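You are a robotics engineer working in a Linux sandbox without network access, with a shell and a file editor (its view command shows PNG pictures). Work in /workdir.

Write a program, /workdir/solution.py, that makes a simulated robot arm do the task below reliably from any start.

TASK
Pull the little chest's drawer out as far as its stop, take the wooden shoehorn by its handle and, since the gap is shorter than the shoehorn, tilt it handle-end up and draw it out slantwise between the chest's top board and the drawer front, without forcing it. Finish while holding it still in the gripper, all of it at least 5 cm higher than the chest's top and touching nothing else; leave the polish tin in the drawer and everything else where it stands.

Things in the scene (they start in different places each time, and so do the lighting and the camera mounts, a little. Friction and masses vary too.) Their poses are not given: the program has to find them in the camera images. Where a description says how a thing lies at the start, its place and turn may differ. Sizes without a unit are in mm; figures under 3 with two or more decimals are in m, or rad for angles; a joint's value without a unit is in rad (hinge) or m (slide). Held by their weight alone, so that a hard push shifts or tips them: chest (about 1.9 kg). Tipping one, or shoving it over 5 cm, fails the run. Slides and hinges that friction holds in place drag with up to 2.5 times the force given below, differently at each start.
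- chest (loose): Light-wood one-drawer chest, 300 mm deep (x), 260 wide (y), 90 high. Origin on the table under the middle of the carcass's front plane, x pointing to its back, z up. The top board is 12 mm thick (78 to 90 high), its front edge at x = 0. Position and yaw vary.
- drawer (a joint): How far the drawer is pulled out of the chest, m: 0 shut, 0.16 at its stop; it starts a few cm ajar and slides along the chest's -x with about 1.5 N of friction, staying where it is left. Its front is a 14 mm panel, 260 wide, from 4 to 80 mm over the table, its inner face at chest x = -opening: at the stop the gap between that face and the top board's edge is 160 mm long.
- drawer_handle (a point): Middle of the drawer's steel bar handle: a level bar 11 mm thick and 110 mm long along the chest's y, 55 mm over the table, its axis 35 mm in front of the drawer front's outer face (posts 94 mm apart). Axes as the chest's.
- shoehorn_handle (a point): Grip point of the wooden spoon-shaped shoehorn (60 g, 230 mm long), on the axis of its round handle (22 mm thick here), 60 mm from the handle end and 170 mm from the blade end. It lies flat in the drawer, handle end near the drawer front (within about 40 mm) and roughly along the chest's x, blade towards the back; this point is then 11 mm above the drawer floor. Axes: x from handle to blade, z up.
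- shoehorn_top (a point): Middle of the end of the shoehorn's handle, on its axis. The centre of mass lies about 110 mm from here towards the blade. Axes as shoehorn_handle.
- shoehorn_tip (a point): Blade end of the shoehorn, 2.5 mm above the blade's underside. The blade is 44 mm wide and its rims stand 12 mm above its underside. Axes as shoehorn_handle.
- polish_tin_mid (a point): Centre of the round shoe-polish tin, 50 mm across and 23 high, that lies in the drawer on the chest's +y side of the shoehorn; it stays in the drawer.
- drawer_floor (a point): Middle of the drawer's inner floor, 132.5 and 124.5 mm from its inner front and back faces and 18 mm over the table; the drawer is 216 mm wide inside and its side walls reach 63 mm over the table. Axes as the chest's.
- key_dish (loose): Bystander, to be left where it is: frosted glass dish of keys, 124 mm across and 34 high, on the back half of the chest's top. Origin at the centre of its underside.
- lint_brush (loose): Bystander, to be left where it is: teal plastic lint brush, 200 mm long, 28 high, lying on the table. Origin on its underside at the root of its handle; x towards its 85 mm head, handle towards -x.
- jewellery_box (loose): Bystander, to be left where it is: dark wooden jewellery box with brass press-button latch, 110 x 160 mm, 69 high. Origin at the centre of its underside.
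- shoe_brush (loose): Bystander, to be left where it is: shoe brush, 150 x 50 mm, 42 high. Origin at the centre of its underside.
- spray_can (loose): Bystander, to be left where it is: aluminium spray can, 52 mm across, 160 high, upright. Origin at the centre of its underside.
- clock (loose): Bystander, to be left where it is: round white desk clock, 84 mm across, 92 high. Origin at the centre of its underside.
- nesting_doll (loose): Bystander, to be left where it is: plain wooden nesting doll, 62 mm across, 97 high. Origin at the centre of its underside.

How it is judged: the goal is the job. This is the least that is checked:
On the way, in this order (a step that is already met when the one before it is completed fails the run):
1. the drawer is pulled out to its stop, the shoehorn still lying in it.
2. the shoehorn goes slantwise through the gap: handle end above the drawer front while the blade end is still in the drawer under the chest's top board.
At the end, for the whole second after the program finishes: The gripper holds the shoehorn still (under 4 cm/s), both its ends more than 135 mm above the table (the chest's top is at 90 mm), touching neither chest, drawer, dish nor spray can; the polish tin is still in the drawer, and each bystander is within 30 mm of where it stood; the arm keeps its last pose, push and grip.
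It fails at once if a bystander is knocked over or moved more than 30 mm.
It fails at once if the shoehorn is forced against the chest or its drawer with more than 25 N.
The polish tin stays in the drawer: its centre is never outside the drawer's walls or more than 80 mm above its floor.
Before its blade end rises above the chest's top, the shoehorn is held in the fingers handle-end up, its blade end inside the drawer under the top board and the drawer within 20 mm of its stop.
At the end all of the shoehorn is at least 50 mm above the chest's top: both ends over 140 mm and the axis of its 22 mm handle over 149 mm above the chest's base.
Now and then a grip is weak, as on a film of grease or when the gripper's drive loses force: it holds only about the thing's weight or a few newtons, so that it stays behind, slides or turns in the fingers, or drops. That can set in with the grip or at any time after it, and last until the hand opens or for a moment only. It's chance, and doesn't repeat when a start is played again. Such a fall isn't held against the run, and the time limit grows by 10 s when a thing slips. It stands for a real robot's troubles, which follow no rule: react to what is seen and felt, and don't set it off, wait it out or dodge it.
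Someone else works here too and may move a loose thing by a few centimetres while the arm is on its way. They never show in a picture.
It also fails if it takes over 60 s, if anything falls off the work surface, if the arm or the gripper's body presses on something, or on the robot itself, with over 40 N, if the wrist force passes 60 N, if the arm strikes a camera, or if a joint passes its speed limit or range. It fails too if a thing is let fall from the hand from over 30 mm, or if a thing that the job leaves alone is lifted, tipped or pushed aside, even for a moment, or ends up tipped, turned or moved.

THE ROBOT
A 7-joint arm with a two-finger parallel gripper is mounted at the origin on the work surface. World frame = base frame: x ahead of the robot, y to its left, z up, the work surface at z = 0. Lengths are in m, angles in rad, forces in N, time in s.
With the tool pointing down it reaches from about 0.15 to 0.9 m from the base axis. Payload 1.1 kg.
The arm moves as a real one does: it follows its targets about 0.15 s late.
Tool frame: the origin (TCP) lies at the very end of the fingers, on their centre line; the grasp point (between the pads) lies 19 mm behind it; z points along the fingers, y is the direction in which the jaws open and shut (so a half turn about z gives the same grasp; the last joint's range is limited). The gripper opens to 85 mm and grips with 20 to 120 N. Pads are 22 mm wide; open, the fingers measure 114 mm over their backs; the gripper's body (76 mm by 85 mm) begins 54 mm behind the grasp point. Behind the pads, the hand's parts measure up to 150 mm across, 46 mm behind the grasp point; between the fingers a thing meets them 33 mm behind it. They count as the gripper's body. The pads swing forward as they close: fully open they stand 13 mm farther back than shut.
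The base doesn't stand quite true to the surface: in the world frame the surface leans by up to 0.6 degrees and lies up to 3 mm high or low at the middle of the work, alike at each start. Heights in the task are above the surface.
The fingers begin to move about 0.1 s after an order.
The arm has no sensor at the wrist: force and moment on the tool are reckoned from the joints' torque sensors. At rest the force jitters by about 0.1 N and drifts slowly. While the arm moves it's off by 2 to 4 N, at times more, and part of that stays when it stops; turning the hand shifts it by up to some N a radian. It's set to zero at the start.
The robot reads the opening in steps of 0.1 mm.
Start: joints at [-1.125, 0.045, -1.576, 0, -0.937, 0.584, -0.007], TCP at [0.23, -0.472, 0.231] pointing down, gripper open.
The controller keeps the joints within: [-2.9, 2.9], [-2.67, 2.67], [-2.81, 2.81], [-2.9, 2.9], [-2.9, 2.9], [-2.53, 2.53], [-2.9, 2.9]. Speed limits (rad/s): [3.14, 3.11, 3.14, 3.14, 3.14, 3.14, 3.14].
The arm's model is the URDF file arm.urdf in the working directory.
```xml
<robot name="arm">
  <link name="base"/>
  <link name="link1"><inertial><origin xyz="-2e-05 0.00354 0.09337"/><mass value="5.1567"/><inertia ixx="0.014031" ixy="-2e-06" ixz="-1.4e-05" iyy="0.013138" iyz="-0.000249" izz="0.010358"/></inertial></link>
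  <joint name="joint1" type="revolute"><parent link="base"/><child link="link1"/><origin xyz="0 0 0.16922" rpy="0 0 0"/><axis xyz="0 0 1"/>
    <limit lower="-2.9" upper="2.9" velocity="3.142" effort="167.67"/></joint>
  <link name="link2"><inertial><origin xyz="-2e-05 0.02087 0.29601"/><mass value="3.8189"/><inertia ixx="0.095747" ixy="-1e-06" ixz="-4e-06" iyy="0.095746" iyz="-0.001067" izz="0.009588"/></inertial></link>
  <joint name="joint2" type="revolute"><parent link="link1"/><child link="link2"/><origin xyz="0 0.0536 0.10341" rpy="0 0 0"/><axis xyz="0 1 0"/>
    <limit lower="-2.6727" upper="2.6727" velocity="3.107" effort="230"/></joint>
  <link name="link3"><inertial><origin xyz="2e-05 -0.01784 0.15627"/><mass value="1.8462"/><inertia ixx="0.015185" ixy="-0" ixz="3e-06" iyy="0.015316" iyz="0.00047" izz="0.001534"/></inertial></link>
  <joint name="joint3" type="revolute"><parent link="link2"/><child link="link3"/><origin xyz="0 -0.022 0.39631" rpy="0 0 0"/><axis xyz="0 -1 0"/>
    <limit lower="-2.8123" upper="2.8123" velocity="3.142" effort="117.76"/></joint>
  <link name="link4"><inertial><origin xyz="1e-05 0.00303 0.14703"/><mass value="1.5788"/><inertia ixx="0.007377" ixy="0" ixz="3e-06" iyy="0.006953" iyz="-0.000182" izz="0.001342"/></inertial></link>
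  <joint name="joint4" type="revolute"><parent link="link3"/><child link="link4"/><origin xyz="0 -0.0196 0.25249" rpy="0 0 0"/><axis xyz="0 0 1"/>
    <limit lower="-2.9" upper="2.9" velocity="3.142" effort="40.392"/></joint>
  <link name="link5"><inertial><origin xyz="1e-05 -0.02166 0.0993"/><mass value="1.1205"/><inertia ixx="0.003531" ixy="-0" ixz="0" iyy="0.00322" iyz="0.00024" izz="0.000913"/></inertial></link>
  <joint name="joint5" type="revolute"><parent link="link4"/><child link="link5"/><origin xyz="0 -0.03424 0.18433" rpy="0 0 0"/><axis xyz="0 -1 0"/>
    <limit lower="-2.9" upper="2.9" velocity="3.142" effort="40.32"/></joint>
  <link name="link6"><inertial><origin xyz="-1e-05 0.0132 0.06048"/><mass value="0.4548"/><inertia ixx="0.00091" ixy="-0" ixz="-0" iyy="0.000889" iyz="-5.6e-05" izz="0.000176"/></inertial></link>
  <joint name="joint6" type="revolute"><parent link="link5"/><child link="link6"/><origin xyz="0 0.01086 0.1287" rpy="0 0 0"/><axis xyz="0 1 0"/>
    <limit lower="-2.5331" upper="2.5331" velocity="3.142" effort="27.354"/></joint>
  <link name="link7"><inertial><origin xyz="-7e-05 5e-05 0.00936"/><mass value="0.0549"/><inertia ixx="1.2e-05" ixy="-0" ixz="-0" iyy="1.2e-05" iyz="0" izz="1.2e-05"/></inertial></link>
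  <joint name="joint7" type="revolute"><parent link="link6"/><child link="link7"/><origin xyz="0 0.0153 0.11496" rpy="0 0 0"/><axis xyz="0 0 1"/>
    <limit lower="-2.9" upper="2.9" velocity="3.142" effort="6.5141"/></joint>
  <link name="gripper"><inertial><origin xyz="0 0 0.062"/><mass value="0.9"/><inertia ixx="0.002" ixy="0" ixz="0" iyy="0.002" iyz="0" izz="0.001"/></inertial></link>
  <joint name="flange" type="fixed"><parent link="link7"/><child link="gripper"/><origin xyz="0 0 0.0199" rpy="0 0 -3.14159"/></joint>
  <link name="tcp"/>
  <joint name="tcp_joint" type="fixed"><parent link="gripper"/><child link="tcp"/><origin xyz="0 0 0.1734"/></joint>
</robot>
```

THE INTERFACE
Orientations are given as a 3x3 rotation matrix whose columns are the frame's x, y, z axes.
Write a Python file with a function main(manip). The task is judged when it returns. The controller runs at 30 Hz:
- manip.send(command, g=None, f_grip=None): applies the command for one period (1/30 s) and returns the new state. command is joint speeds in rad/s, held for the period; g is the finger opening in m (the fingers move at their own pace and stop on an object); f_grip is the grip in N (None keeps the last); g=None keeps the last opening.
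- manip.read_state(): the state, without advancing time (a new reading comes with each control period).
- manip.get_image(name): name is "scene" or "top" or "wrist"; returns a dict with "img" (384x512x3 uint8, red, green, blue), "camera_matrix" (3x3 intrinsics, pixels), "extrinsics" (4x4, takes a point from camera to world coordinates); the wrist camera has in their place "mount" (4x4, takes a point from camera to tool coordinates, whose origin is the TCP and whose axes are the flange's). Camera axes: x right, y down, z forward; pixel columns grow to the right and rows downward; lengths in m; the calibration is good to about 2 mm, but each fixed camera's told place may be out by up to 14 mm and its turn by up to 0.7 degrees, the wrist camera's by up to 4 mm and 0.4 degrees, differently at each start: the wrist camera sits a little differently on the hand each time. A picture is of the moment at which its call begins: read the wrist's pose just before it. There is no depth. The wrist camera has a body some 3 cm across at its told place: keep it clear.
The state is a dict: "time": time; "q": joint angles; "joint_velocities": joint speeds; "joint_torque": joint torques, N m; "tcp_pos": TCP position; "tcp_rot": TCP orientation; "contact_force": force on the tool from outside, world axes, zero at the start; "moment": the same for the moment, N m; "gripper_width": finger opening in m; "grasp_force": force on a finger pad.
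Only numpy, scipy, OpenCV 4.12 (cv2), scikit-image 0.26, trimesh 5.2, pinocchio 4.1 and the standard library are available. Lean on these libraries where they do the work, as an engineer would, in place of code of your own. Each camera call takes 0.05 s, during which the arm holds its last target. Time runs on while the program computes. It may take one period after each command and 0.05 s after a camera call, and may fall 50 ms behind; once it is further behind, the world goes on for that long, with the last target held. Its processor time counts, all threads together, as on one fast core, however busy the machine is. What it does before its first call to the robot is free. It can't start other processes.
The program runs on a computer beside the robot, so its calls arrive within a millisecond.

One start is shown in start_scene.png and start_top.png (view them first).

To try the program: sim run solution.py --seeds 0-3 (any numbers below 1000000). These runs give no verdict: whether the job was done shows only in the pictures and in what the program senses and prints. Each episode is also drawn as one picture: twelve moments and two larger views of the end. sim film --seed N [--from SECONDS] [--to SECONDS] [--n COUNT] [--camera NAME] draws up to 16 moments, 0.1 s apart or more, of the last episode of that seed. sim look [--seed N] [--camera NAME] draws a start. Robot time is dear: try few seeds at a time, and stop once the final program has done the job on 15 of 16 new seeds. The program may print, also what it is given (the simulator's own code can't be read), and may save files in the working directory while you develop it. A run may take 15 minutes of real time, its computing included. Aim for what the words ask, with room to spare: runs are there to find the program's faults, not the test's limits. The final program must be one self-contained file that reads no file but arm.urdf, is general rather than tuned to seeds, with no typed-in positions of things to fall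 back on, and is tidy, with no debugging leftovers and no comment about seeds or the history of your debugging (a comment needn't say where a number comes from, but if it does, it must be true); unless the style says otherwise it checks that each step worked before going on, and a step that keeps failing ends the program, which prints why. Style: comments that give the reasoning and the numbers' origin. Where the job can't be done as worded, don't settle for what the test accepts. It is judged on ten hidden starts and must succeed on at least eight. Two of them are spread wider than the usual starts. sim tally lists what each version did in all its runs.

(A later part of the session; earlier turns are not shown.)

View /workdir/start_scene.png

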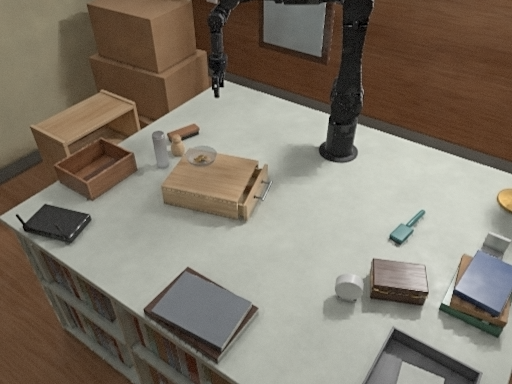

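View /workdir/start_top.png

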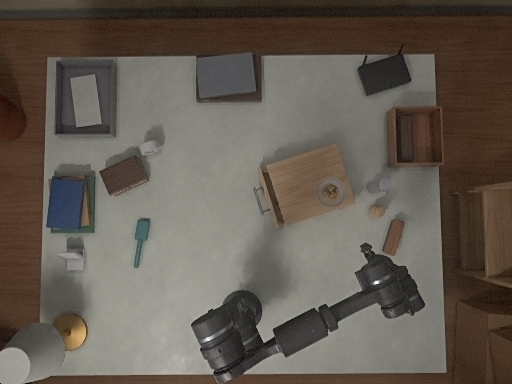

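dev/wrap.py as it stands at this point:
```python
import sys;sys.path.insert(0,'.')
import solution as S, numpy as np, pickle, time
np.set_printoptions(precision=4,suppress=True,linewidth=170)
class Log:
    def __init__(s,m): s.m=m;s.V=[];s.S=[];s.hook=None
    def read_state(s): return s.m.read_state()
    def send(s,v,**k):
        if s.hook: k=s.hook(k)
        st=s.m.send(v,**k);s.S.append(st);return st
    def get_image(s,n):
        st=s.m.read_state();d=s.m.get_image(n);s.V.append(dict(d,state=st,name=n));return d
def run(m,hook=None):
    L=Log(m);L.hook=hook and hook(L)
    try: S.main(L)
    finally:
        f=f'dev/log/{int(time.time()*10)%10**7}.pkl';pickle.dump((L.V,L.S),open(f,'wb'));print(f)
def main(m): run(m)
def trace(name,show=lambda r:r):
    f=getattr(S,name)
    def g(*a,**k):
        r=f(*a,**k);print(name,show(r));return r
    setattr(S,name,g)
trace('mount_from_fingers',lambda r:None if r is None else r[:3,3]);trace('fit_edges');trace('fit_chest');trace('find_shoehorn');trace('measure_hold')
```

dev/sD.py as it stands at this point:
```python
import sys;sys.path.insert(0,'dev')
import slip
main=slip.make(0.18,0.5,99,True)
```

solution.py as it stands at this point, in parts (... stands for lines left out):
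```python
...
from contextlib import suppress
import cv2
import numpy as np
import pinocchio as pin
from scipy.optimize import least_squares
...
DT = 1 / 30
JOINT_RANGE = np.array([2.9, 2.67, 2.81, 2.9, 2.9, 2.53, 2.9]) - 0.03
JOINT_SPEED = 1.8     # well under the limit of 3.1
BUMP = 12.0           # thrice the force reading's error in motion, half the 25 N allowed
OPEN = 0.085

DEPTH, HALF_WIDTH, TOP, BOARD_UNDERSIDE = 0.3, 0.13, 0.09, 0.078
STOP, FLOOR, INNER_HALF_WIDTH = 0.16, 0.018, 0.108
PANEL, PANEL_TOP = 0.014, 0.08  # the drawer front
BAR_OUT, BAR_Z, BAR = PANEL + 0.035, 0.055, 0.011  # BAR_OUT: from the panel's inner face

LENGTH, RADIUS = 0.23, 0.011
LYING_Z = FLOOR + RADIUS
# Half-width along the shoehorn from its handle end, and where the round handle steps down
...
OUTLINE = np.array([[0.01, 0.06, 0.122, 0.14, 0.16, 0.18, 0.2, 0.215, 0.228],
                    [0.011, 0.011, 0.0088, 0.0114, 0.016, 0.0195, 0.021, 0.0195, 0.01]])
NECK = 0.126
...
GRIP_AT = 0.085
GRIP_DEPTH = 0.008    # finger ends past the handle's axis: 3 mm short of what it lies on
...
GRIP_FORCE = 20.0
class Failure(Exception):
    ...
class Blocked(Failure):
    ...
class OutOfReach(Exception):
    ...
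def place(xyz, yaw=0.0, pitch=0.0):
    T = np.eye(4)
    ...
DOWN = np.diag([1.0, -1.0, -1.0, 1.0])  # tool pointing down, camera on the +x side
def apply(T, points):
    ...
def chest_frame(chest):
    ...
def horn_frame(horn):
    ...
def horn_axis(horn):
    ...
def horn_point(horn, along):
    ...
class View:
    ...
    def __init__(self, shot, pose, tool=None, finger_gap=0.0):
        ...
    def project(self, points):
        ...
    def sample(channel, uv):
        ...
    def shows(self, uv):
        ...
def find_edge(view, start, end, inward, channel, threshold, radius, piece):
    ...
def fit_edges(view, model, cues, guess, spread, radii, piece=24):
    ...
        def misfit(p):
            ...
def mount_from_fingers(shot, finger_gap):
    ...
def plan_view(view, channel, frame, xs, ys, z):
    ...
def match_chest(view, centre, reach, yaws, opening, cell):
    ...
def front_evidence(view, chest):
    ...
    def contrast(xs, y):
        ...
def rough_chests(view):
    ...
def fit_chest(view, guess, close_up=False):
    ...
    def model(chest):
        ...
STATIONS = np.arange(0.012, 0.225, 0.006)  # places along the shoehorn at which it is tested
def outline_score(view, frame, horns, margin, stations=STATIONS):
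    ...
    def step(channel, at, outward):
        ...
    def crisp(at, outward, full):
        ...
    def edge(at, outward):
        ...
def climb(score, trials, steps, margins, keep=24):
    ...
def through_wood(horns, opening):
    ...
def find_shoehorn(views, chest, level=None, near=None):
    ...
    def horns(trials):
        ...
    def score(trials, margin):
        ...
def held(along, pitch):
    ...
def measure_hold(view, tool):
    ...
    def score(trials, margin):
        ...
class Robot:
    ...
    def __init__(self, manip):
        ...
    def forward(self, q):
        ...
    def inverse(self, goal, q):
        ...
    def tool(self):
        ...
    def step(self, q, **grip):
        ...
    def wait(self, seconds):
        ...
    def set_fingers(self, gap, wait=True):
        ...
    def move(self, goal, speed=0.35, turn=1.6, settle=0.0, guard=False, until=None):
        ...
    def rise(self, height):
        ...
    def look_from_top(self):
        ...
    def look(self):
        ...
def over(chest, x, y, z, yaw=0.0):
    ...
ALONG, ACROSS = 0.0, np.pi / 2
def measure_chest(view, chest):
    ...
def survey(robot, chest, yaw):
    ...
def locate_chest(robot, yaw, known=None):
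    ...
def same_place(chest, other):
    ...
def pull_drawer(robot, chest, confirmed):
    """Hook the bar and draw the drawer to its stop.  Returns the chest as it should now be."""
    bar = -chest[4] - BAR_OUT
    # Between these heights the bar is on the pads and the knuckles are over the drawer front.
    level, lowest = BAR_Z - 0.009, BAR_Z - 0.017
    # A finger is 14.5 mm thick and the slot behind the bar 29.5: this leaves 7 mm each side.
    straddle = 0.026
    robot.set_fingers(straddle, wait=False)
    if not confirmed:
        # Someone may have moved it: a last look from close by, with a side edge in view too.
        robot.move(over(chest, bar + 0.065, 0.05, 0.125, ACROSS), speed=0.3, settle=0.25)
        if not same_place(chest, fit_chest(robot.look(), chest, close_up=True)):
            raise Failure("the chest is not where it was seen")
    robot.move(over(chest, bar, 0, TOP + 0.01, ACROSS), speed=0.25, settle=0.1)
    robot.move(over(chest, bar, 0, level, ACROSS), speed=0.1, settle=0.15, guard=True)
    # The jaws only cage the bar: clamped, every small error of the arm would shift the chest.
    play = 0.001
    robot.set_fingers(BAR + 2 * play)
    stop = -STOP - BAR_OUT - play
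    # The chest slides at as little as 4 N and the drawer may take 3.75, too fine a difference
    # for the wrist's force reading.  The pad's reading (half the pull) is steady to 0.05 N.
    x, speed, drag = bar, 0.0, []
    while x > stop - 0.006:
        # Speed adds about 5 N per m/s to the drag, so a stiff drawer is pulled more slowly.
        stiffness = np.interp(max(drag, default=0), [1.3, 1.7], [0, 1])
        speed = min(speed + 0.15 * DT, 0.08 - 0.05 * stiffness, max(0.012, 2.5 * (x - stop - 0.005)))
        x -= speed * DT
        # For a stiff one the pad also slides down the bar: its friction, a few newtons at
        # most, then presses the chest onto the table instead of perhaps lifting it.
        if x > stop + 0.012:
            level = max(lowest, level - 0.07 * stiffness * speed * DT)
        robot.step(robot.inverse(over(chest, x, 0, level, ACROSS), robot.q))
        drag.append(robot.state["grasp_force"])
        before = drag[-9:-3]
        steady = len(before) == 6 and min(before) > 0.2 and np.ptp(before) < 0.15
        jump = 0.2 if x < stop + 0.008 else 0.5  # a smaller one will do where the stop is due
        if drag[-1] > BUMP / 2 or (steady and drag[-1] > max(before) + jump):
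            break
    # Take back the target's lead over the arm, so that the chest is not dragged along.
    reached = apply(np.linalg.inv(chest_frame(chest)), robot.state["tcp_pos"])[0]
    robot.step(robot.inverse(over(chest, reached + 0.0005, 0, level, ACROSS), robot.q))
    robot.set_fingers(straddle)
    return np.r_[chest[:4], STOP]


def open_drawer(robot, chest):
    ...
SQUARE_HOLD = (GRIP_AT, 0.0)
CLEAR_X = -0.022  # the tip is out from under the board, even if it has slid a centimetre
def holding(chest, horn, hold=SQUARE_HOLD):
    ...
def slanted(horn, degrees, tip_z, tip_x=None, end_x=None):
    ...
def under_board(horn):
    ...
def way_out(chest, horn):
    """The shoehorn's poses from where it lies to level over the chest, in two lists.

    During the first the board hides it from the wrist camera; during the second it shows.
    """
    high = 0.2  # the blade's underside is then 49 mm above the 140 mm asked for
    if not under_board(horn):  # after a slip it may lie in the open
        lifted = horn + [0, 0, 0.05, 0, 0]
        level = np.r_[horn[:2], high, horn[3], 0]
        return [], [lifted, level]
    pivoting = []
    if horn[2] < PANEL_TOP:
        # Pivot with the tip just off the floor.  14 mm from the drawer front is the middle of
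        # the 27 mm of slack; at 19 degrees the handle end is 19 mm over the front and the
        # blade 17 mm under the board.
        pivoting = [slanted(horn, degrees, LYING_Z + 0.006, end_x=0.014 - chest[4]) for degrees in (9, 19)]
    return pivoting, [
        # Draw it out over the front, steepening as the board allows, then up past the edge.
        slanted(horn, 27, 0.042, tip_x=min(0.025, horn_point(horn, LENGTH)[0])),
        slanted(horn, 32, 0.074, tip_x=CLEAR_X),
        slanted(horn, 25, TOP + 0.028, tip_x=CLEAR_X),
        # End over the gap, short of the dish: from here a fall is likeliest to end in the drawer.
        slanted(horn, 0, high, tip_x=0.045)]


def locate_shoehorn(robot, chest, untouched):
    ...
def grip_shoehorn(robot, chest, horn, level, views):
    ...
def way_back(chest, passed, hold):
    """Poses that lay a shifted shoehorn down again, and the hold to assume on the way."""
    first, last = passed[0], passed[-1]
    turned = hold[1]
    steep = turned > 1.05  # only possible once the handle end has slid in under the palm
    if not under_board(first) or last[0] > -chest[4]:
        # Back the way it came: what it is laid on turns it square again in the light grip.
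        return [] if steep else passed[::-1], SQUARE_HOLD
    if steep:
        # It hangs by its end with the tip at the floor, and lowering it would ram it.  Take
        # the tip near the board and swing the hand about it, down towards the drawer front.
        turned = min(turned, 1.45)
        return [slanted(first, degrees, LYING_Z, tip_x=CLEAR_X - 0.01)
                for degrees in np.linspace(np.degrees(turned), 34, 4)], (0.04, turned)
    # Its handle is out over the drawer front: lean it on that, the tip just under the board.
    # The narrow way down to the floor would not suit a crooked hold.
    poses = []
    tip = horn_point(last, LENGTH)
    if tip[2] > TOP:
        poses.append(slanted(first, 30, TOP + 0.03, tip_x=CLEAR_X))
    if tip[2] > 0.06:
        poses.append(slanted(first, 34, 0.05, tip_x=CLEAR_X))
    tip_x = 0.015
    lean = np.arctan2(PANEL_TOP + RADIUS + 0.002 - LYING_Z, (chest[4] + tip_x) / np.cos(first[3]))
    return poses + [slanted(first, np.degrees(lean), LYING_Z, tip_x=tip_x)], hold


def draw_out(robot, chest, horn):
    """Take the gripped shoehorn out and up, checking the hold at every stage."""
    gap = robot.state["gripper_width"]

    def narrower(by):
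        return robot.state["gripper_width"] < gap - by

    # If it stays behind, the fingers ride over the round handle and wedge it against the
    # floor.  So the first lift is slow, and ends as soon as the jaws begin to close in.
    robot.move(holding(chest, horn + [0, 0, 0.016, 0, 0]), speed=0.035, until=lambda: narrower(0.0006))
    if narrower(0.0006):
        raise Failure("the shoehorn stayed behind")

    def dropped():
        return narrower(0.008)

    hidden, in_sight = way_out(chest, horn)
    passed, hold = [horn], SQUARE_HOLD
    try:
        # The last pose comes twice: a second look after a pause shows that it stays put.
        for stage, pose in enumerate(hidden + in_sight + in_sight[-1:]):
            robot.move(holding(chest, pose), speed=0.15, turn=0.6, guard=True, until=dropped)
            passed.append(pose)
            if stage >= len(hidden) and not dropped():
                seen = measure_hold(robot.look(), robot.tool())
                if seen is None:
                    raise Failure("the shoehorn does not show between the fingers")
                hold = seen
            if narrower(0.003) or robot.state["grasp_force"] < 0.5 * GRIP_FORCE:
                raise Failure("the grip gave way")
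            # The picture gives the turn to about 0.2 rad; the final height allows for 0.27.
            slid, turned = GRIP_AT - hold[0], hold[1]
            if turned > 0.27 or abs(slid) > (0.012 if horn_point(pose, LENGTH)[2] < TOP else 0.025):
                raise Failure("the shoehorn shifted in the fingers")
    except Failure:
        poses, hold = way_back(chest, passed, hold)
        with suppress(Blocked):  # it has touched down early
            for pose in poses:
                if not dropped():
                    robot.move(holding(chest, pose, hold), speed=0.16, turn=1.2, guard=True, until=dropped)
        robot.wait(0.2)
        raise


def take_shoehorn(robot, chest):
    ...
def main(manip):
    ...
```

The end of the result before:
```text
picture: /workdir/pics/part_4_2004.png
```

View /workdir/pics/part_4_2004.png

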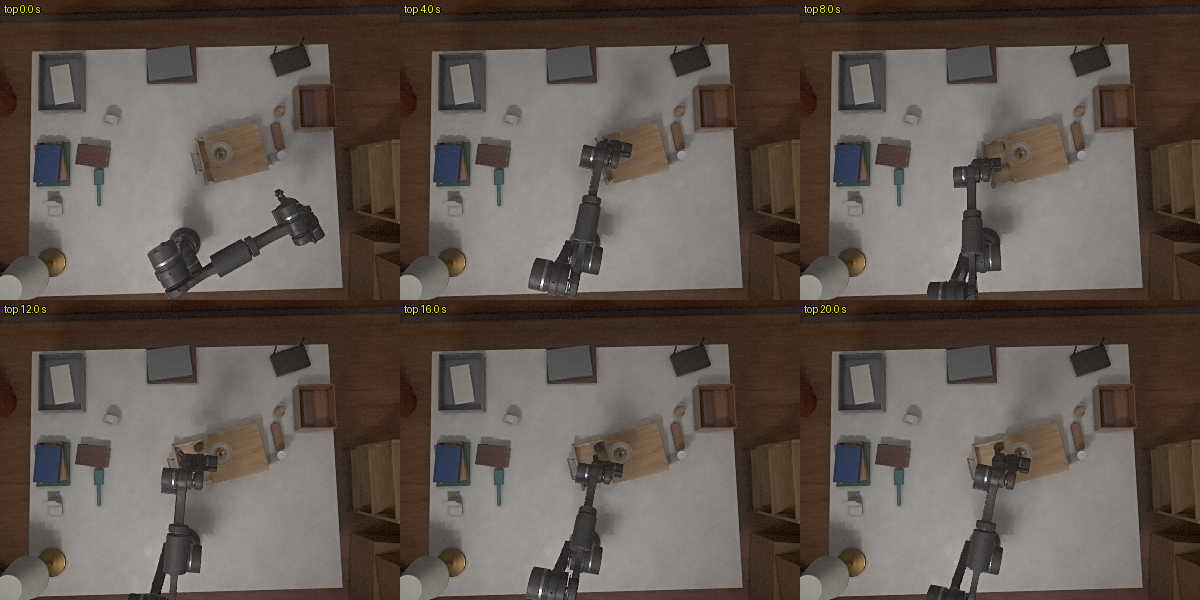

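```bash
cd /workdir; python3 - <<'E'
s=open('solution.py').read()
def rep(a,b):
    global s
    assert s.count(a)==1,a
    s=s.replace(a,b)
rep("STOP, FLOOR, INNER","OVER_DISH = TOP + 0.034 + 0.022  # the dish may stand anywhere on the top, even at its front edge\nSTOP, FLOOR, INNER")
rep("bar + 0.065, 0.05, 0.125, ACROSS","bar + 0.065, 0.04, OVER_DISH, ACROSS")
rep("slanted(horn, 25, TOP + 0.028, tip_x=CLEAR_X)","slanted(horn, 20, OVER_DISH, tip_x=CLEAR_X)")
rep('''        # End over the gap, short of the dish: from here a fall is likeliest to end in the drawer.
        slanted(horn, 0, high, tip_x=0.045)]''','''        # End over the gap: from here a fall is likeliest to end in the drawer.
        slanted(horn, 0, high, tip_x=0.03)]''')
rep("slanted(first, 30, TOP + 0.03, tip_x=CLEAR_X)","slanted(first, 25, OVER_DISH, tip_x=CLEAR_X)")
rep('''    # floor.  So the first lift is slow, and ends as soon as the jaws begin to close in.
    robot.move(holding(chest, horn + [0, 0, 0.016, 0, 0]), speed=0.035, until=lambda: narrower(0.0006))
''','''    # floor.  So the lift is slow until their ends are over the handle's top, and stops as soon
    # as the jaws begin to close in.
    robot.move(holding(chest, horn + [0, 0, GRIP_DEPTH + RADIUS + 0.001, 0, 0]), speed=0.03, settle=0.1,
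               until=lambda: narrower(0.0006))
''')
open('solution.py','w').write(s)
E
python3 -m pyflakes solution.py; sim run dev/wrap.py --seeds 2002 | grep -v fit_edges; sim run dev/sD.py --seeds 2004 | grep -v fit_edges
```

```text
seed 2002: ran (27.32 s, 0.75 s of it while the program computed)
  peaks (forces smoothed over 0.04 s; joint_speed as a share of its limit): {'wrist_N': 6.09, 'joint_speed': 0.38}
  printed:
    mount_from_fingers [ 0.0655 -0.008  -0.145 ]
    fit_chest [ 0.4948 -0.0304 -0.0004  4.6145  0.0338]
    fit_chest [ 0.4954 -0.031  -0.0004  4.6133  0.0337]
    fit_chest [ 0.4963 -0.0291 -0.0018  4.6067  0.1607]
    find_shoehorn (array([-0.1448, -0.0456,  0.029 ,  0.0397,  0.    ]), np.float64(0.11435586754881853))
    find_shoehorn (array([-0.1436, -0.045 ,  0.029 ,  0.0371,  0.    ]), np.float64(0.12133961769725696))
    measure_hold (np.float64(0.08282821972161704), np.float64(-0.03722258280278822))
    measure_hold (np.float64(0.08250090642586337), np.float64(-0.02634135903744072))
    measure_hold (np.float64(0.08298444555518956), np.float64(-0.02617244649396638))
    measure_hold (np.float64(0.08305034115037586), np.float64(-0.02672930486260828))
    measure_hold (np.float64(0.08298103560437455), np.float64(-0.03016577657966322))
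    done after 25.8 s: the shoehorn is held clear of the chest
    dev/log/2202224.pkl
seed 2002 drawn, picture: /workdir/pics/film_43_2002.png
1 run
seed 2004: ran (48.88 s, 2.28 s of it while the program computed)
  peaks (forces smoothed over 0.04 s; joint_speed as a share of its limit): {'wrist_N': 5.32, 'joint_speed': 0.52}
  printed:
    mount_from_fingers [ 0.0665 -0.0077 -0.1478]
    fit_chest [ 0.4505 -0.1374 -0.0003 -1.3552  0.0311]
    fit_chest [ 0.4504 -0.1376 -0.0003 -1.3547  0.03  ]
    fit_chest [ 0.451  -0.1376 -0.0004 -1.3584  0.1601]
    find_shoehorn (array([-0.1484, -0.0244,  0.029 , -0.0304,  0.    ]), np.float64(0.10559184393919187))
    find_shoehorn (array([-0.1479, -0.0249,  0.029 , -0.0277,  0.    ]), np.float64(0.10825457330578475))
    the shoehorn is not out yet: the shoehorn stayed behind
    fit_chest [ 0.4509 -0.1375 -0.0005 -1.3581  0.1601]
    find_shoehorn (array([-0.1485, -0.0238,  0.0332, -0.0333,  0.0193]), np.float64(0.11175828545261463))
    find_shoehorn (array([-0.1479, -0.0249,  0.029 , -0.0256,  0.    ]), np.float64(0.10692621222647848))
    measure_hold (np.float64(0.08378539156202423), np.float64(-0.034785602527770326))
    measure_hold (np.float64(0.08288617987126007), np.float64(0.0009928385838231437))
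    WEAK at 29.8667
    measure_hold (np.float64(0.08348978724264797), np.float64(-0.010860845557997961))
    measure_hold (np.float64(0.11054074837864448), np.float64(1.45471365541742))
    the shoehorn is not out yet: the shoehorn shifted in the fingers
    fit_chest [ 0.451  -0.1374 -0.0005 -1.3596  0.1599]
    find_shoehorn (array([-0.2043, -0.0215,  0.1148, -0.0466,  0.4112]), np.float64(0.16123902923028932))
    find_shoehorn (array([-0.2101, -0.0217,  0.1107, -0.0407,  0.3526]), np.float64(0.14781702068698435))
    measure_hold (np.float64(0.08368736677226767), np.float64(-0.04824777502742889))
    measure_hold (np.float64(0.08556486021343783), np.float64(-0.004766862450273009))
    measure_hold (np.float64(0.08344294705219146), np.float64(-0.030710545324174915))
    measure_hold (np.float64(0.08388236617407924), np.float64(-0.056596855468807036))
    measure_hold (np.float64(0.08409775843769265), np.float64(-0.0581994079561789))
    done after 47.4 s: the shoehorn is held clear of the chest
    dev/log/2202708.pkl
seed 2004 drawn, picture: /workdir/pics/film_44_2004.png
1 run
```

```bash
cd /workdir; python3 - <<'E'
import pickle,numpy as np
V,S=pickle.load(open('dev/log/2202708.pkl','rb'))
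i=next(i for i,s in enumerate(S) if s['grasp_force']>3 and s['time']>13)
for s in S[i-4:i+60:2]: print(round(s['time'],2),(s['tcp_pos']*1000).round(1),s['contact_force'].round(1),round(s['gripper_width']*1000,1),round(s['grasp_force'],2))
i=next(i for i,s in enumerate(S) if s['grasp_force']>3 and s['time']>22)
print()
for s in S[i-4:i+60:4]: print(round(s['time'],2),(s['tcp_pos']*1000).round(1),s['contact_force'].round(1),round(s['gripper_width']*1000,1),round(s['grasp_force'],2))
E
```

```text
16.2 [411.9 -82.1  21.3] [ 0.1  0.3 -2. ] 36.5 0.0
16.27 [411.9 -82.1  21.3] [ 0.1  0.  -2.2] 26.8 0.0
16.33 [411.9 -82.2  21.3] [-0.2 -0.3  3. ] 20.7 19.93
16.4 [411.9 -82.2  21.3] [-0.5 -0.2  3. ] 20.7 19.88
16.47 [411.9 -82.1  21.3] [-0.5 -0.1  2.9] 20.7 19.87
16.53 [411.9 -82.1  21.3] [-0.1 -0.4 -0.4] 20.7 19.64
16.6 [411.8 -82.1  21.2] [ 0.1  0.3 -1.6] 21.8 2.84
16.67 [411.8 -82.1  21.2] [ 0.7 -0.  -1.4] 21.8 1.94
16.73 [411.8 -82.1  21.2] [ 0.6  0.1 -1.4] 21.8 1.81
16.8 [411.7 -82.1  21.2] [ 0.7  0.2 -1.5] 21.8 1.81
16.87 [411.8 -82.1  21.2] [ 0.7  0.2 -1.3] 21.8 1.81
16.93 [411.8 -82.1  21.2] [ 0.7  0.1 -1.5] 21.8 1.81
17.0 [411.5 -82.   21.4] [ 0.4 -0.5 -1.5] 21.8 1.8
17.07 [410.2 -81.8  22.4] [-0.4 -0.5 -1.1] 21.8 1.84
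17.13 [409.2 -81.6  24. ] [ 0.5  0.3 -2.8] 21.8 1.92
17.2 [409.4 -81.6  26.5] [-1.2  1.1 -2.2] 21.8 1.67
17.27 [410.2 -81.8  29.3] [ 0.4  1.1 -2.2] 21.5 0.53
17.33 [410.9 -81.9  32. ] [-2.7 -0.1 -1.2] 20.1 1.1
17.4 [411.2 -82.   34.4] [-2.6  0.9  1.3] 17.2 1.9
17.47 [411.5 -82.1  36.3] [-1.8 -0.6  1.2] 14.6 1.39
17.53 [412.1 -82.2  37.3] [-0.1 -0.6 -1.2] 22.9 0.0
17.6 [412.  -82.2  37.5] [ 0.9 -0.7 -2.2] 31.5 0.0
17.67 [411.7 -82.1  37.5] [ 0.  -0.2 -1.7] 32.0 0.0
17.73 [411.6 -82.1  37.5] [ 1.1 -0.1 -1.7] 32.0 0.0
17.8 [411.5 -82.1  37.5] [ 1.2 -0.1 -1.5] 32.0 0.0
17.87 [411.5 -82.1  37.5] [ 1.3  0.4 -2. ] 32.0 0.0
17.93 [411.4 -82.   37.6] [ 1.1  0.2 -2.3] 32.0 0.0
18.0 [411.1 -82.   39. ] [ 0.9  0.8 -1.9] 32.0 0.0
18.07 [410.6 -81.9  42.9] [ 0.1  1.9 -3.1] 32.0 0.0
18.13 [410.6 -81.9  49.9] [ 1.4  0.9 -3.4] 32.0 0.0
18.2 [411.4 -82.   59. ] [ 0.1  1.  -1.9] 32.0 0.0
18.27 [412.4 -82.3  67.9] [ 0.4 -0.4 -1.3] 32.0 0.0

24.84 [412.  -82.   21.2] [ 0.5 -2.4 -2. ] 36.5 0.0
24.98 [412.  -82.   21.2] [ 0.7 -2.2  3.1] 20.7 19.9
25.11 [412.1 -82.   21.3] [ 0.5 -2.1  2.8] 20.7 19.84
25.24 [412.  -82.   21.3] [ 0.3 -2.   2.6] 20.7 19.84
25.38 [412.  -82.   21.3] [ 0.5 -2.1  2.8] 20.7 19.84
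25.51 [412.1 -82.   21.3] [ 0.6 -1.8  2.7] 20.7 19.84
25.64 [411.8 -82.   21.5] [-0.6 -1.2 -2.5] 20.7 19.57
25.77 [409.3 -81.4  23.9] [ 1.2 -0.1 -2.1] 20.7 19.58
25.91 [410.  -81.6  29. ] [-0.1  0.3 -1. ] 20.7 19.58
26.04 [411.3 -81.8  34.1] [-1.1  1.3 -4.2] 20.7 19.58
26.18 [411.7 -81.9  37.8] [ 0.2 -0.9 -1.4] 20.7 19.58
26.31 [411.8 -82.   39.9] [-0.3 -0.9 -2.4] 20.7 19.58
26.44 [411.8 -81.9  40.8] [-0.9 -1.2 -1.7] 20.7 19.58
26.57 [411.7 -82.   40.9] [-0.9 -0.8 -1.4] 20.7 19.58
26.71 [411.5 -82.4  41.9] [-0.1  1.6 -3.6] 20.7 19.58
26.84 [412.3 -81.7  46.2] [ 0.1 -0.7 -1.8] 20.7 19.58
```

```bash
cd /workdir; python3 - <<'E'
s=open('solution.py').read()
def rep(a,b):
    global s
    assert s.count(a)==1,a
    s=s.replace(a,b)
def between(a,b,new):
    global s
    i=s.index(a);j=s.index(b,i) if b else len(s);s=s[:i]+new+s[j:]
between("    def narrower(by):","    hidden, in_sight = way_out",'''    def giving_way(closed_in=0.003):
        return robot.state["gripper_width"] < gap - closed_in or robot.state["grasp_force"] < 0.5 * GRIP_FORCE

    def dropped():
        return robot.state["gripper_width"] < gap - 0.008

    # If it stays behind, the fingers ride over the round handle and wedge it against the
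    # floor.  So the lift is slow until their ends are over the handle's top, and stops as soon
    # as the jaws begin to close in.
    robot.move(holding(chest, horn + [0, 0, GRIP_DEPTH + RADIUS + 0.001, 0, 0]), speed=0.03, settle=0.1,
               until=lambda: giving_way(0.0006))
    if giving_way(0.0006):
        raise Failure("the grip was too weak to lift the shoehorn")

''')
rep('''            if narrower(0.003) or robot.state["grasp_force"] < 0.5 * GRIP_FORCE:''','''            if giving_way():''')
open('solution.py','w').write(s)
E
python3 -m pyflakes solution.py; grep -n narrower solution.py; awk 'length>120' solution.py; sim run solution.py --seeds 3000-3007 | grep -v drawn
```

```text
278:    if not close_up:  # the two ends of the board's edge, beside the narrower drawer
seed 3000: ran (27.87 s, 0.73 s of it while the program computed)
  peaks (forces smoothed over 0.04 s; joint_speed as a share of its limit): {'wrist_N': 5.7, 'joint_speed': 0.39}
  printed:
    done after 26.4 s: the shoehorn is held clear of the chest
seed 3001: ran (25.97 s, 0.74 s of it while the program computed)
  peaks (forces smoothed over 0.04 s; joint_speed as a share of its limit): {'wrist_N': 5.68, 'joint_speed': 0.37}
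  printed:
    done after 24.5 s: the shoehorn is held clear of the chest
seed 3002: ran (25.39 s, 0.76 s of it while the program computed)
  peaks (forces smoothed over 0.04 s; joint_speed as a share of its limit): {'wrist_N': 4.74, 'joint_speed': 0.39}
  printed:
    done after 23.9 s: the shoehorn is held clear of the chest
seed 3003: ran (26.12 s, 0.72 s of it while the program computed)
  peaks (forces smoothed over 0.04 s; joint_speed as a share of its limit): {'wrist_N': 6.58, 'joint_speed': 0.39}
  printed:
    done after 24.7 s: the shoehorn is held clear of the chest
seed 3004: ran (33.79 s, 1.16 s of it while the program computed)
  peaks (forces smoothed over 0.04 s; joint_speed as a share of its limit): {'wrist_N': 5.12, 'joint_speed': 0.39}
  printed:
    the shoehorn is not out yet: the grip was too weak to lift the shoehorn
    done after 32.3 s: the shoehorn is held clear of the chest
seed 3005: ran (27.92 s, 0.72 s of it while the program computed)
  peaks (forces smoothed over 0.04 s; joint_speed as a share of its limit): {'wrist_N': 6.03, 'joint_speed': 0.39}
  printed:
    done after 26.5 s: the shoehorn is held clear of the chest
seed 3006: ran (28.27 s, 0.7 s of it while the program computed)
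  peaks (forces smoothed over 0.04 s; joint_speed as a share of its limit): {'wrist_N': 5.42, 'joint_speed': 0.4}
  printed:
    done after 26.8 s: the shoehorn is held clear of the chest
seed 3007: ran (27.33 s, 0.73 s of it while the program computed)
  peaks (forces smoothed over 0.04 s; joint_speed as a share of its limit): {'wrist_N': 5.95, 'joint_speed': 0.38}
  printed:
    done after 25.9 s: the shoehorn is held clear of the chest
8 run
```

```bash
cd /workdir; sim run solution.py --seeds 3008-3015 | grep -v drawn; python3 - <<'E'
import cv2,glob,numpy as np
T=[]
for s in range(3000,3016):
    im=cv2.imread(glob.glob(f'pics/film_*_{s}.png')[0])
    a=im[0:225,0:300];b=im[450:675,900:1200];w=cv2.resize(im[675:,:600],(300,225))
    t=np.hstack([a,b,w]);cv2.putText(t,str(s),(5,215),0,.7,(0,255,0),2);T.append(t)
cv2.imwrite('m.png',np.vstack([np.hstack(T[i:i+2]) for i in range(0,16,2)]))
E
```

View /workdir/m.png

```text
seed 3008: ran (26.39 s, 0.72 s of it while the program computed)
  peaks (forces smoothed over 0.04 s; joint_speed as a share of its limit): {'wrist_N': 4.35, 'joint_speed': 0.39}
  printed:
    done after 24.9 s: the shoehorn is held clear of the chest
seed 3009: ran (25.74 s, 0.74 s of it while the program computed)
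  peaks (forces smoothed over 0.04 s; joint_speed as a share of its limit): {'wrist_N': 5.27, 'joint_speed': 0.4}
  printed:
    done after 24.3 s: the shoehorn is held clear of the chest
seed 3010: ran (28.18 s, 0.75 s of it while the program computed)
  peaks (forces smoothed over 0.04 s; joint_speed as a share of its limit): {'wrist_N': 6.29, 'joint_speed': 0.41}
  printed:
    done after 26.7 s: the shoehorn is held clear of the chest
seed 3011: ran (27.65 s, 0.72 s of it while the program computed)
  peaks (forces smoothed over 0.04 s; joint_speed as a share of its limit): {'wrist_N': 6.88, 'joint_speed': 0.38}
  printed:
    done after 26.2 s: the shoehorn is held clear of the chest
seed 3012: ran (26.68 s, 0.72 s of it while the program computed)
  peaks (forces smoothed over 0.04 s; joint_speed as a share of its limit): {'wrist_N': 6.19, 'joint_speed': 0.37}
  printed:
    done after 25.2 s: the shoehorn is held clear of the chest
seed 3013: ran (25.37 s, 0.74 s of it while the program computed)
  peaks (forces smoothed over 0.04 s; joint_speed as a share of its limit): {'wrist_N': 5.2, 'joint_speed': 0.39}
  printed:
    done after 23.9 s: the shoehorn is held clear of the chest
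seed 3014: ran (26.72 s, 0.72 s of it while the program computed)
  peaks (forces smoothed over 0.04 s; joint_speed as a share of its limit): {'wrist_N': 6.58, 'joint_speed': 0.38}
  printed:
    done after 25.3 s: the shoehorn is held clear of the chest
seed 3015: ran (32.85 s, 1.18 s of it while the program computed)
  peaks (forces smoothed over 0.04 s; joint_speed as a share of its limit): {'wrist_N': 4.6, 'joint_speed': 0.38}
  printed:
    the shoehorn is not out yet: the grip was too weak to lift the shoehorn
    done after 31.4 s: the shoehorn is held clear of the chest
8 run
```

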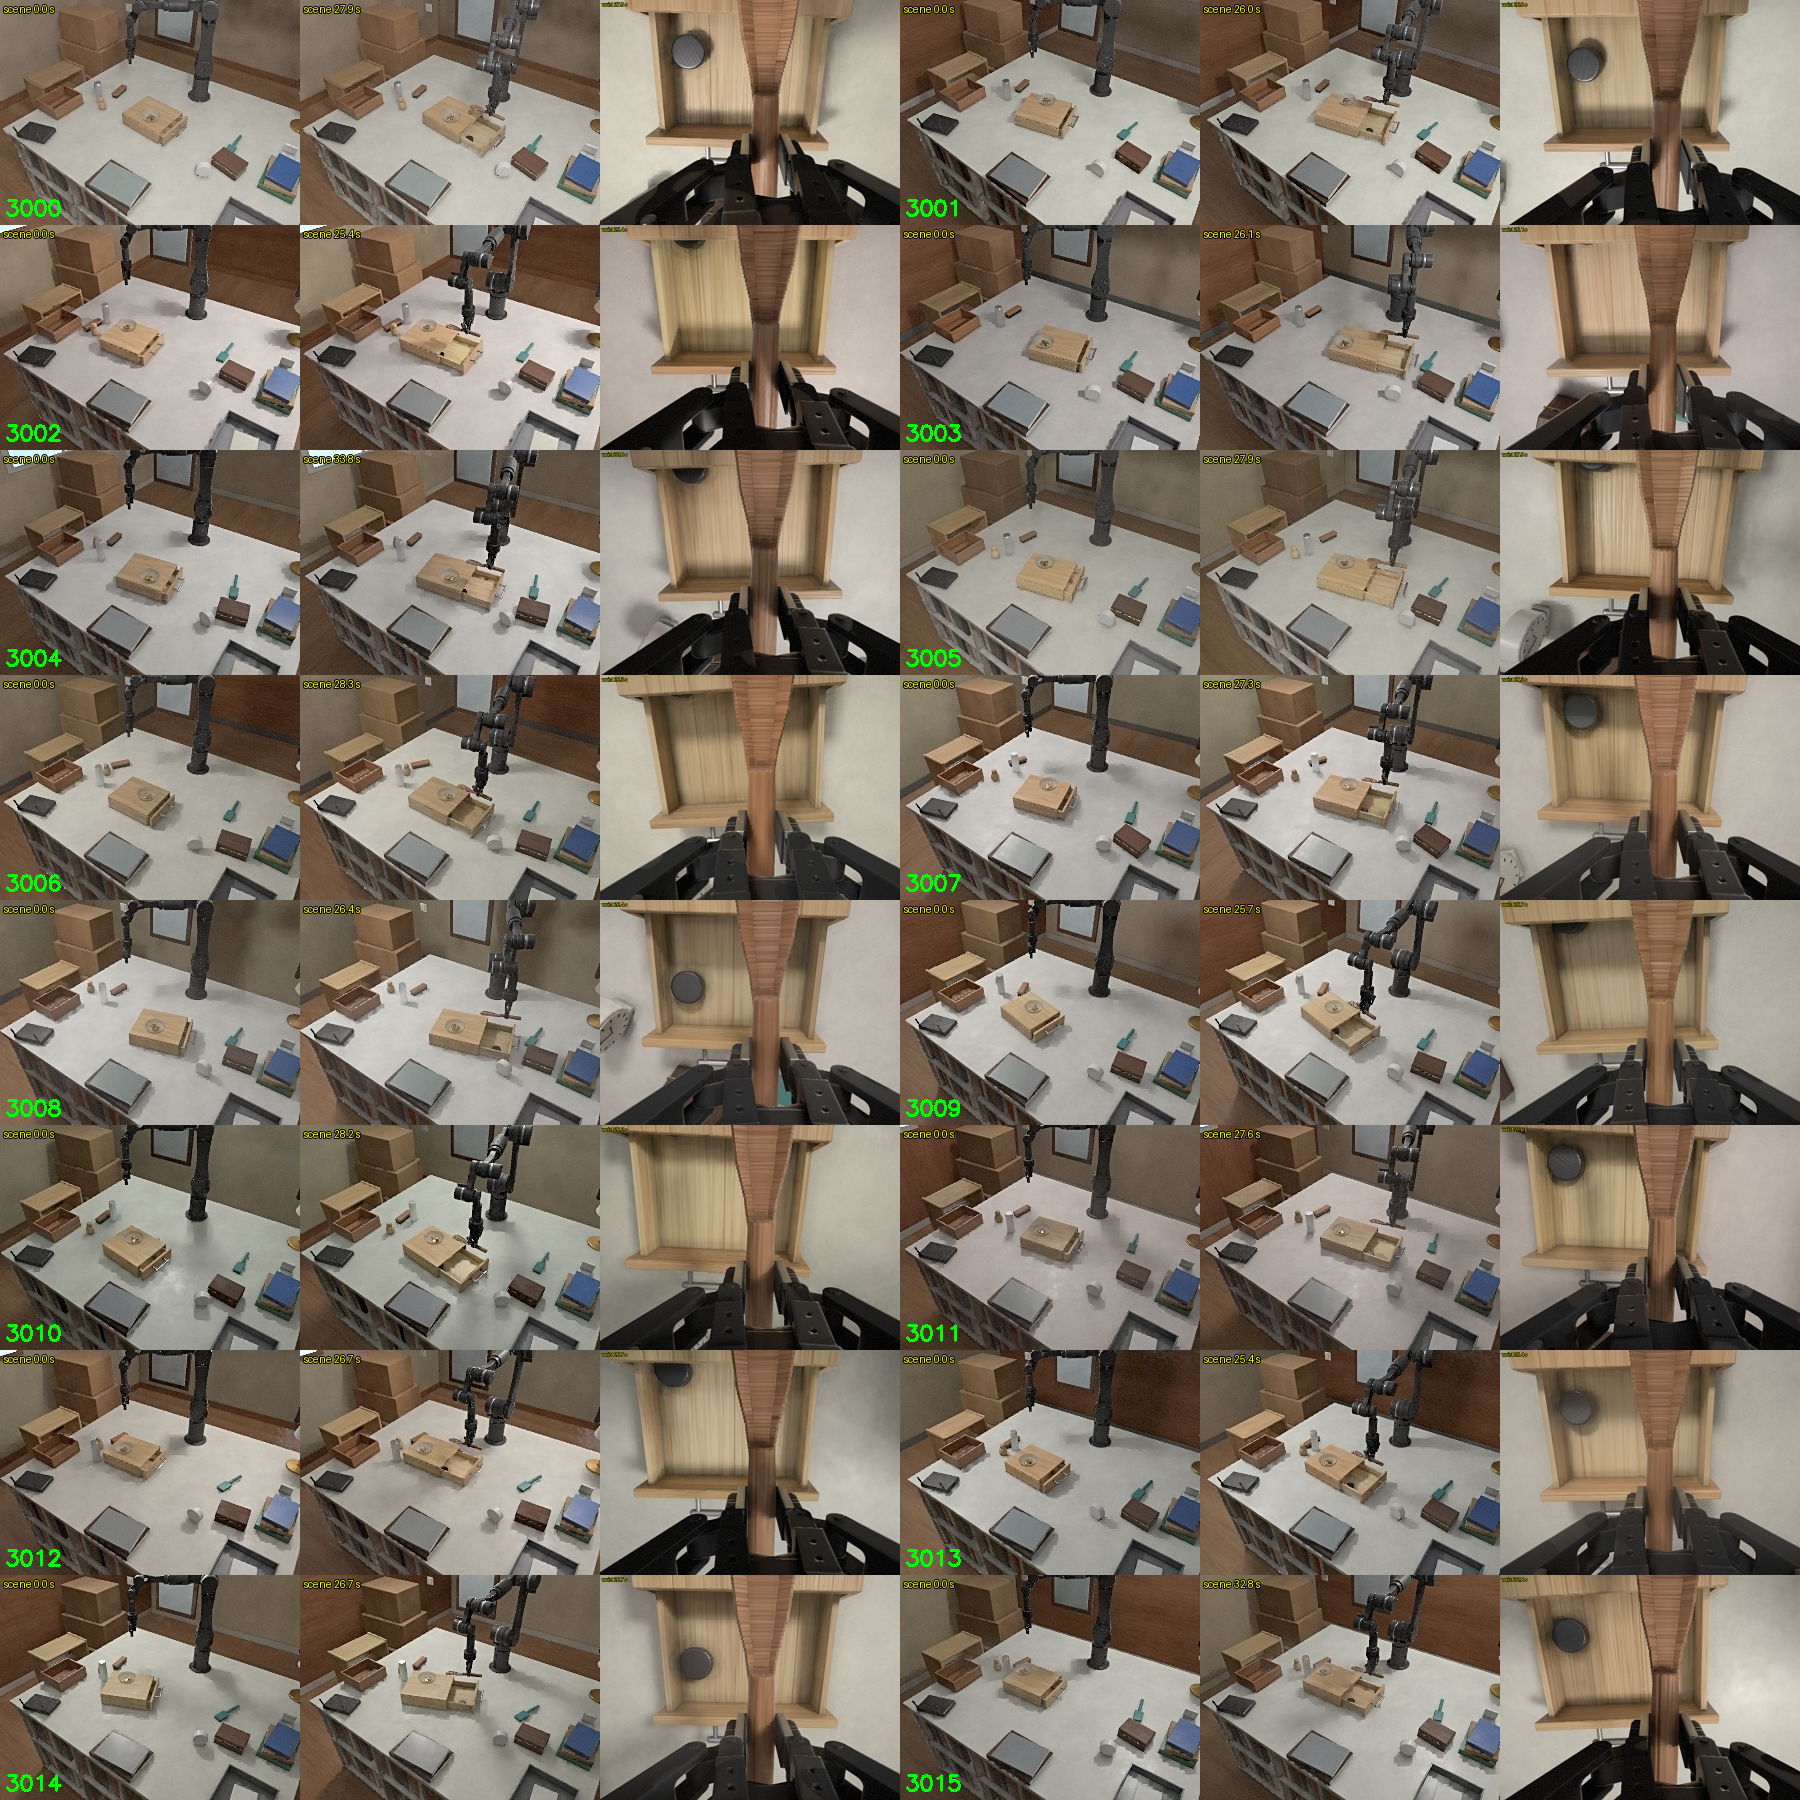

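```bash
cd /workdir; sim tally | tail -40; rm -rf dev m.png m2.png __pycache__; grep -n "print(\|seed" solution.py; ls
```

```text
versions 1-4: 8 runs
version 5, dev/data.py: 2 runs, on seeds 7-8; peak wrist force 9 N, highest fall 86 mm, largest shift of a thing to be left alone 25 mm
version 6, dev/wrap.py: 4 runs, on seeds 9-12; peak wrist force 6 N, highest fall 0 mm, largest shift of a thing to be left alone 2 mm
version 7, dev/sA.py: 2 runs, on seeds 13,18; peak wrist force 7 N, highest fall 7 mm, largest shift of a thing to be left alone 7 mm
version 8, dev/sB.py: 1 runs, on seeds 14; peak wrist force 5 N, highest fall 0 mm, largest shift of a thing to be left alone 1 mm
version 9, dev/sC.py: 2 runs, on seeds 15; peak wrist force 6 N, highest fall 25 mm, largest shift of a thing to be left alone 18 mm
version 10, dev/sD.py: 3 runs, on seeds 16,2004; peak wrist force 7 N, highest fall 14 mm, largest shift of a thing to be left alone 1 mm
version 11, dev/sE.py: 1 runs, on seeds 17; peak wrist force 7 N, highest fall 6 mm, largest shift of a thing to be left alone 1 mm
version 12, dev/moved.py: 1 runs, on seeds 18; peak wrist force 6 N, highest fall 0 mm, largest shift of a thing to be left alone 2 mm
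version 13, solution.py: 8 runs, on seeds 1000-1007; peak wrist force 8 N, highest fall 0 mm, largest shift of a thing to be left alone 2 mm
version 14, dev/wrap.py: 4 runs, on seeds 1000,2002; peak wrist force 6 N, highest fall 0 mm, largest shift of a thing to be left alone 2 mm
version 15, solution.py: 8 runs, on seeds 2000-2007; peak wrist force 15 N, highest fall 3 mm, largest shift of a thing to be left alone 1 mm
version 16, solution.py as it stands: 16 runs, on seeds 3000-3015; peak wrist force 7 N, highest fall 0 mm, largest shift of a thing to be left alone 2 mm
659:        print("the drawer is not open yet:", problem)
860:        print("the shoehorn is not out yet:", problem)
869:        print(f"done after {robot.state['time']:.1f} s: the shoehorn is held clear of the chest")
871:        print("stopped:", failure)
arm.urdf
pics
solution.py
start_scene.png
start_top.png
```

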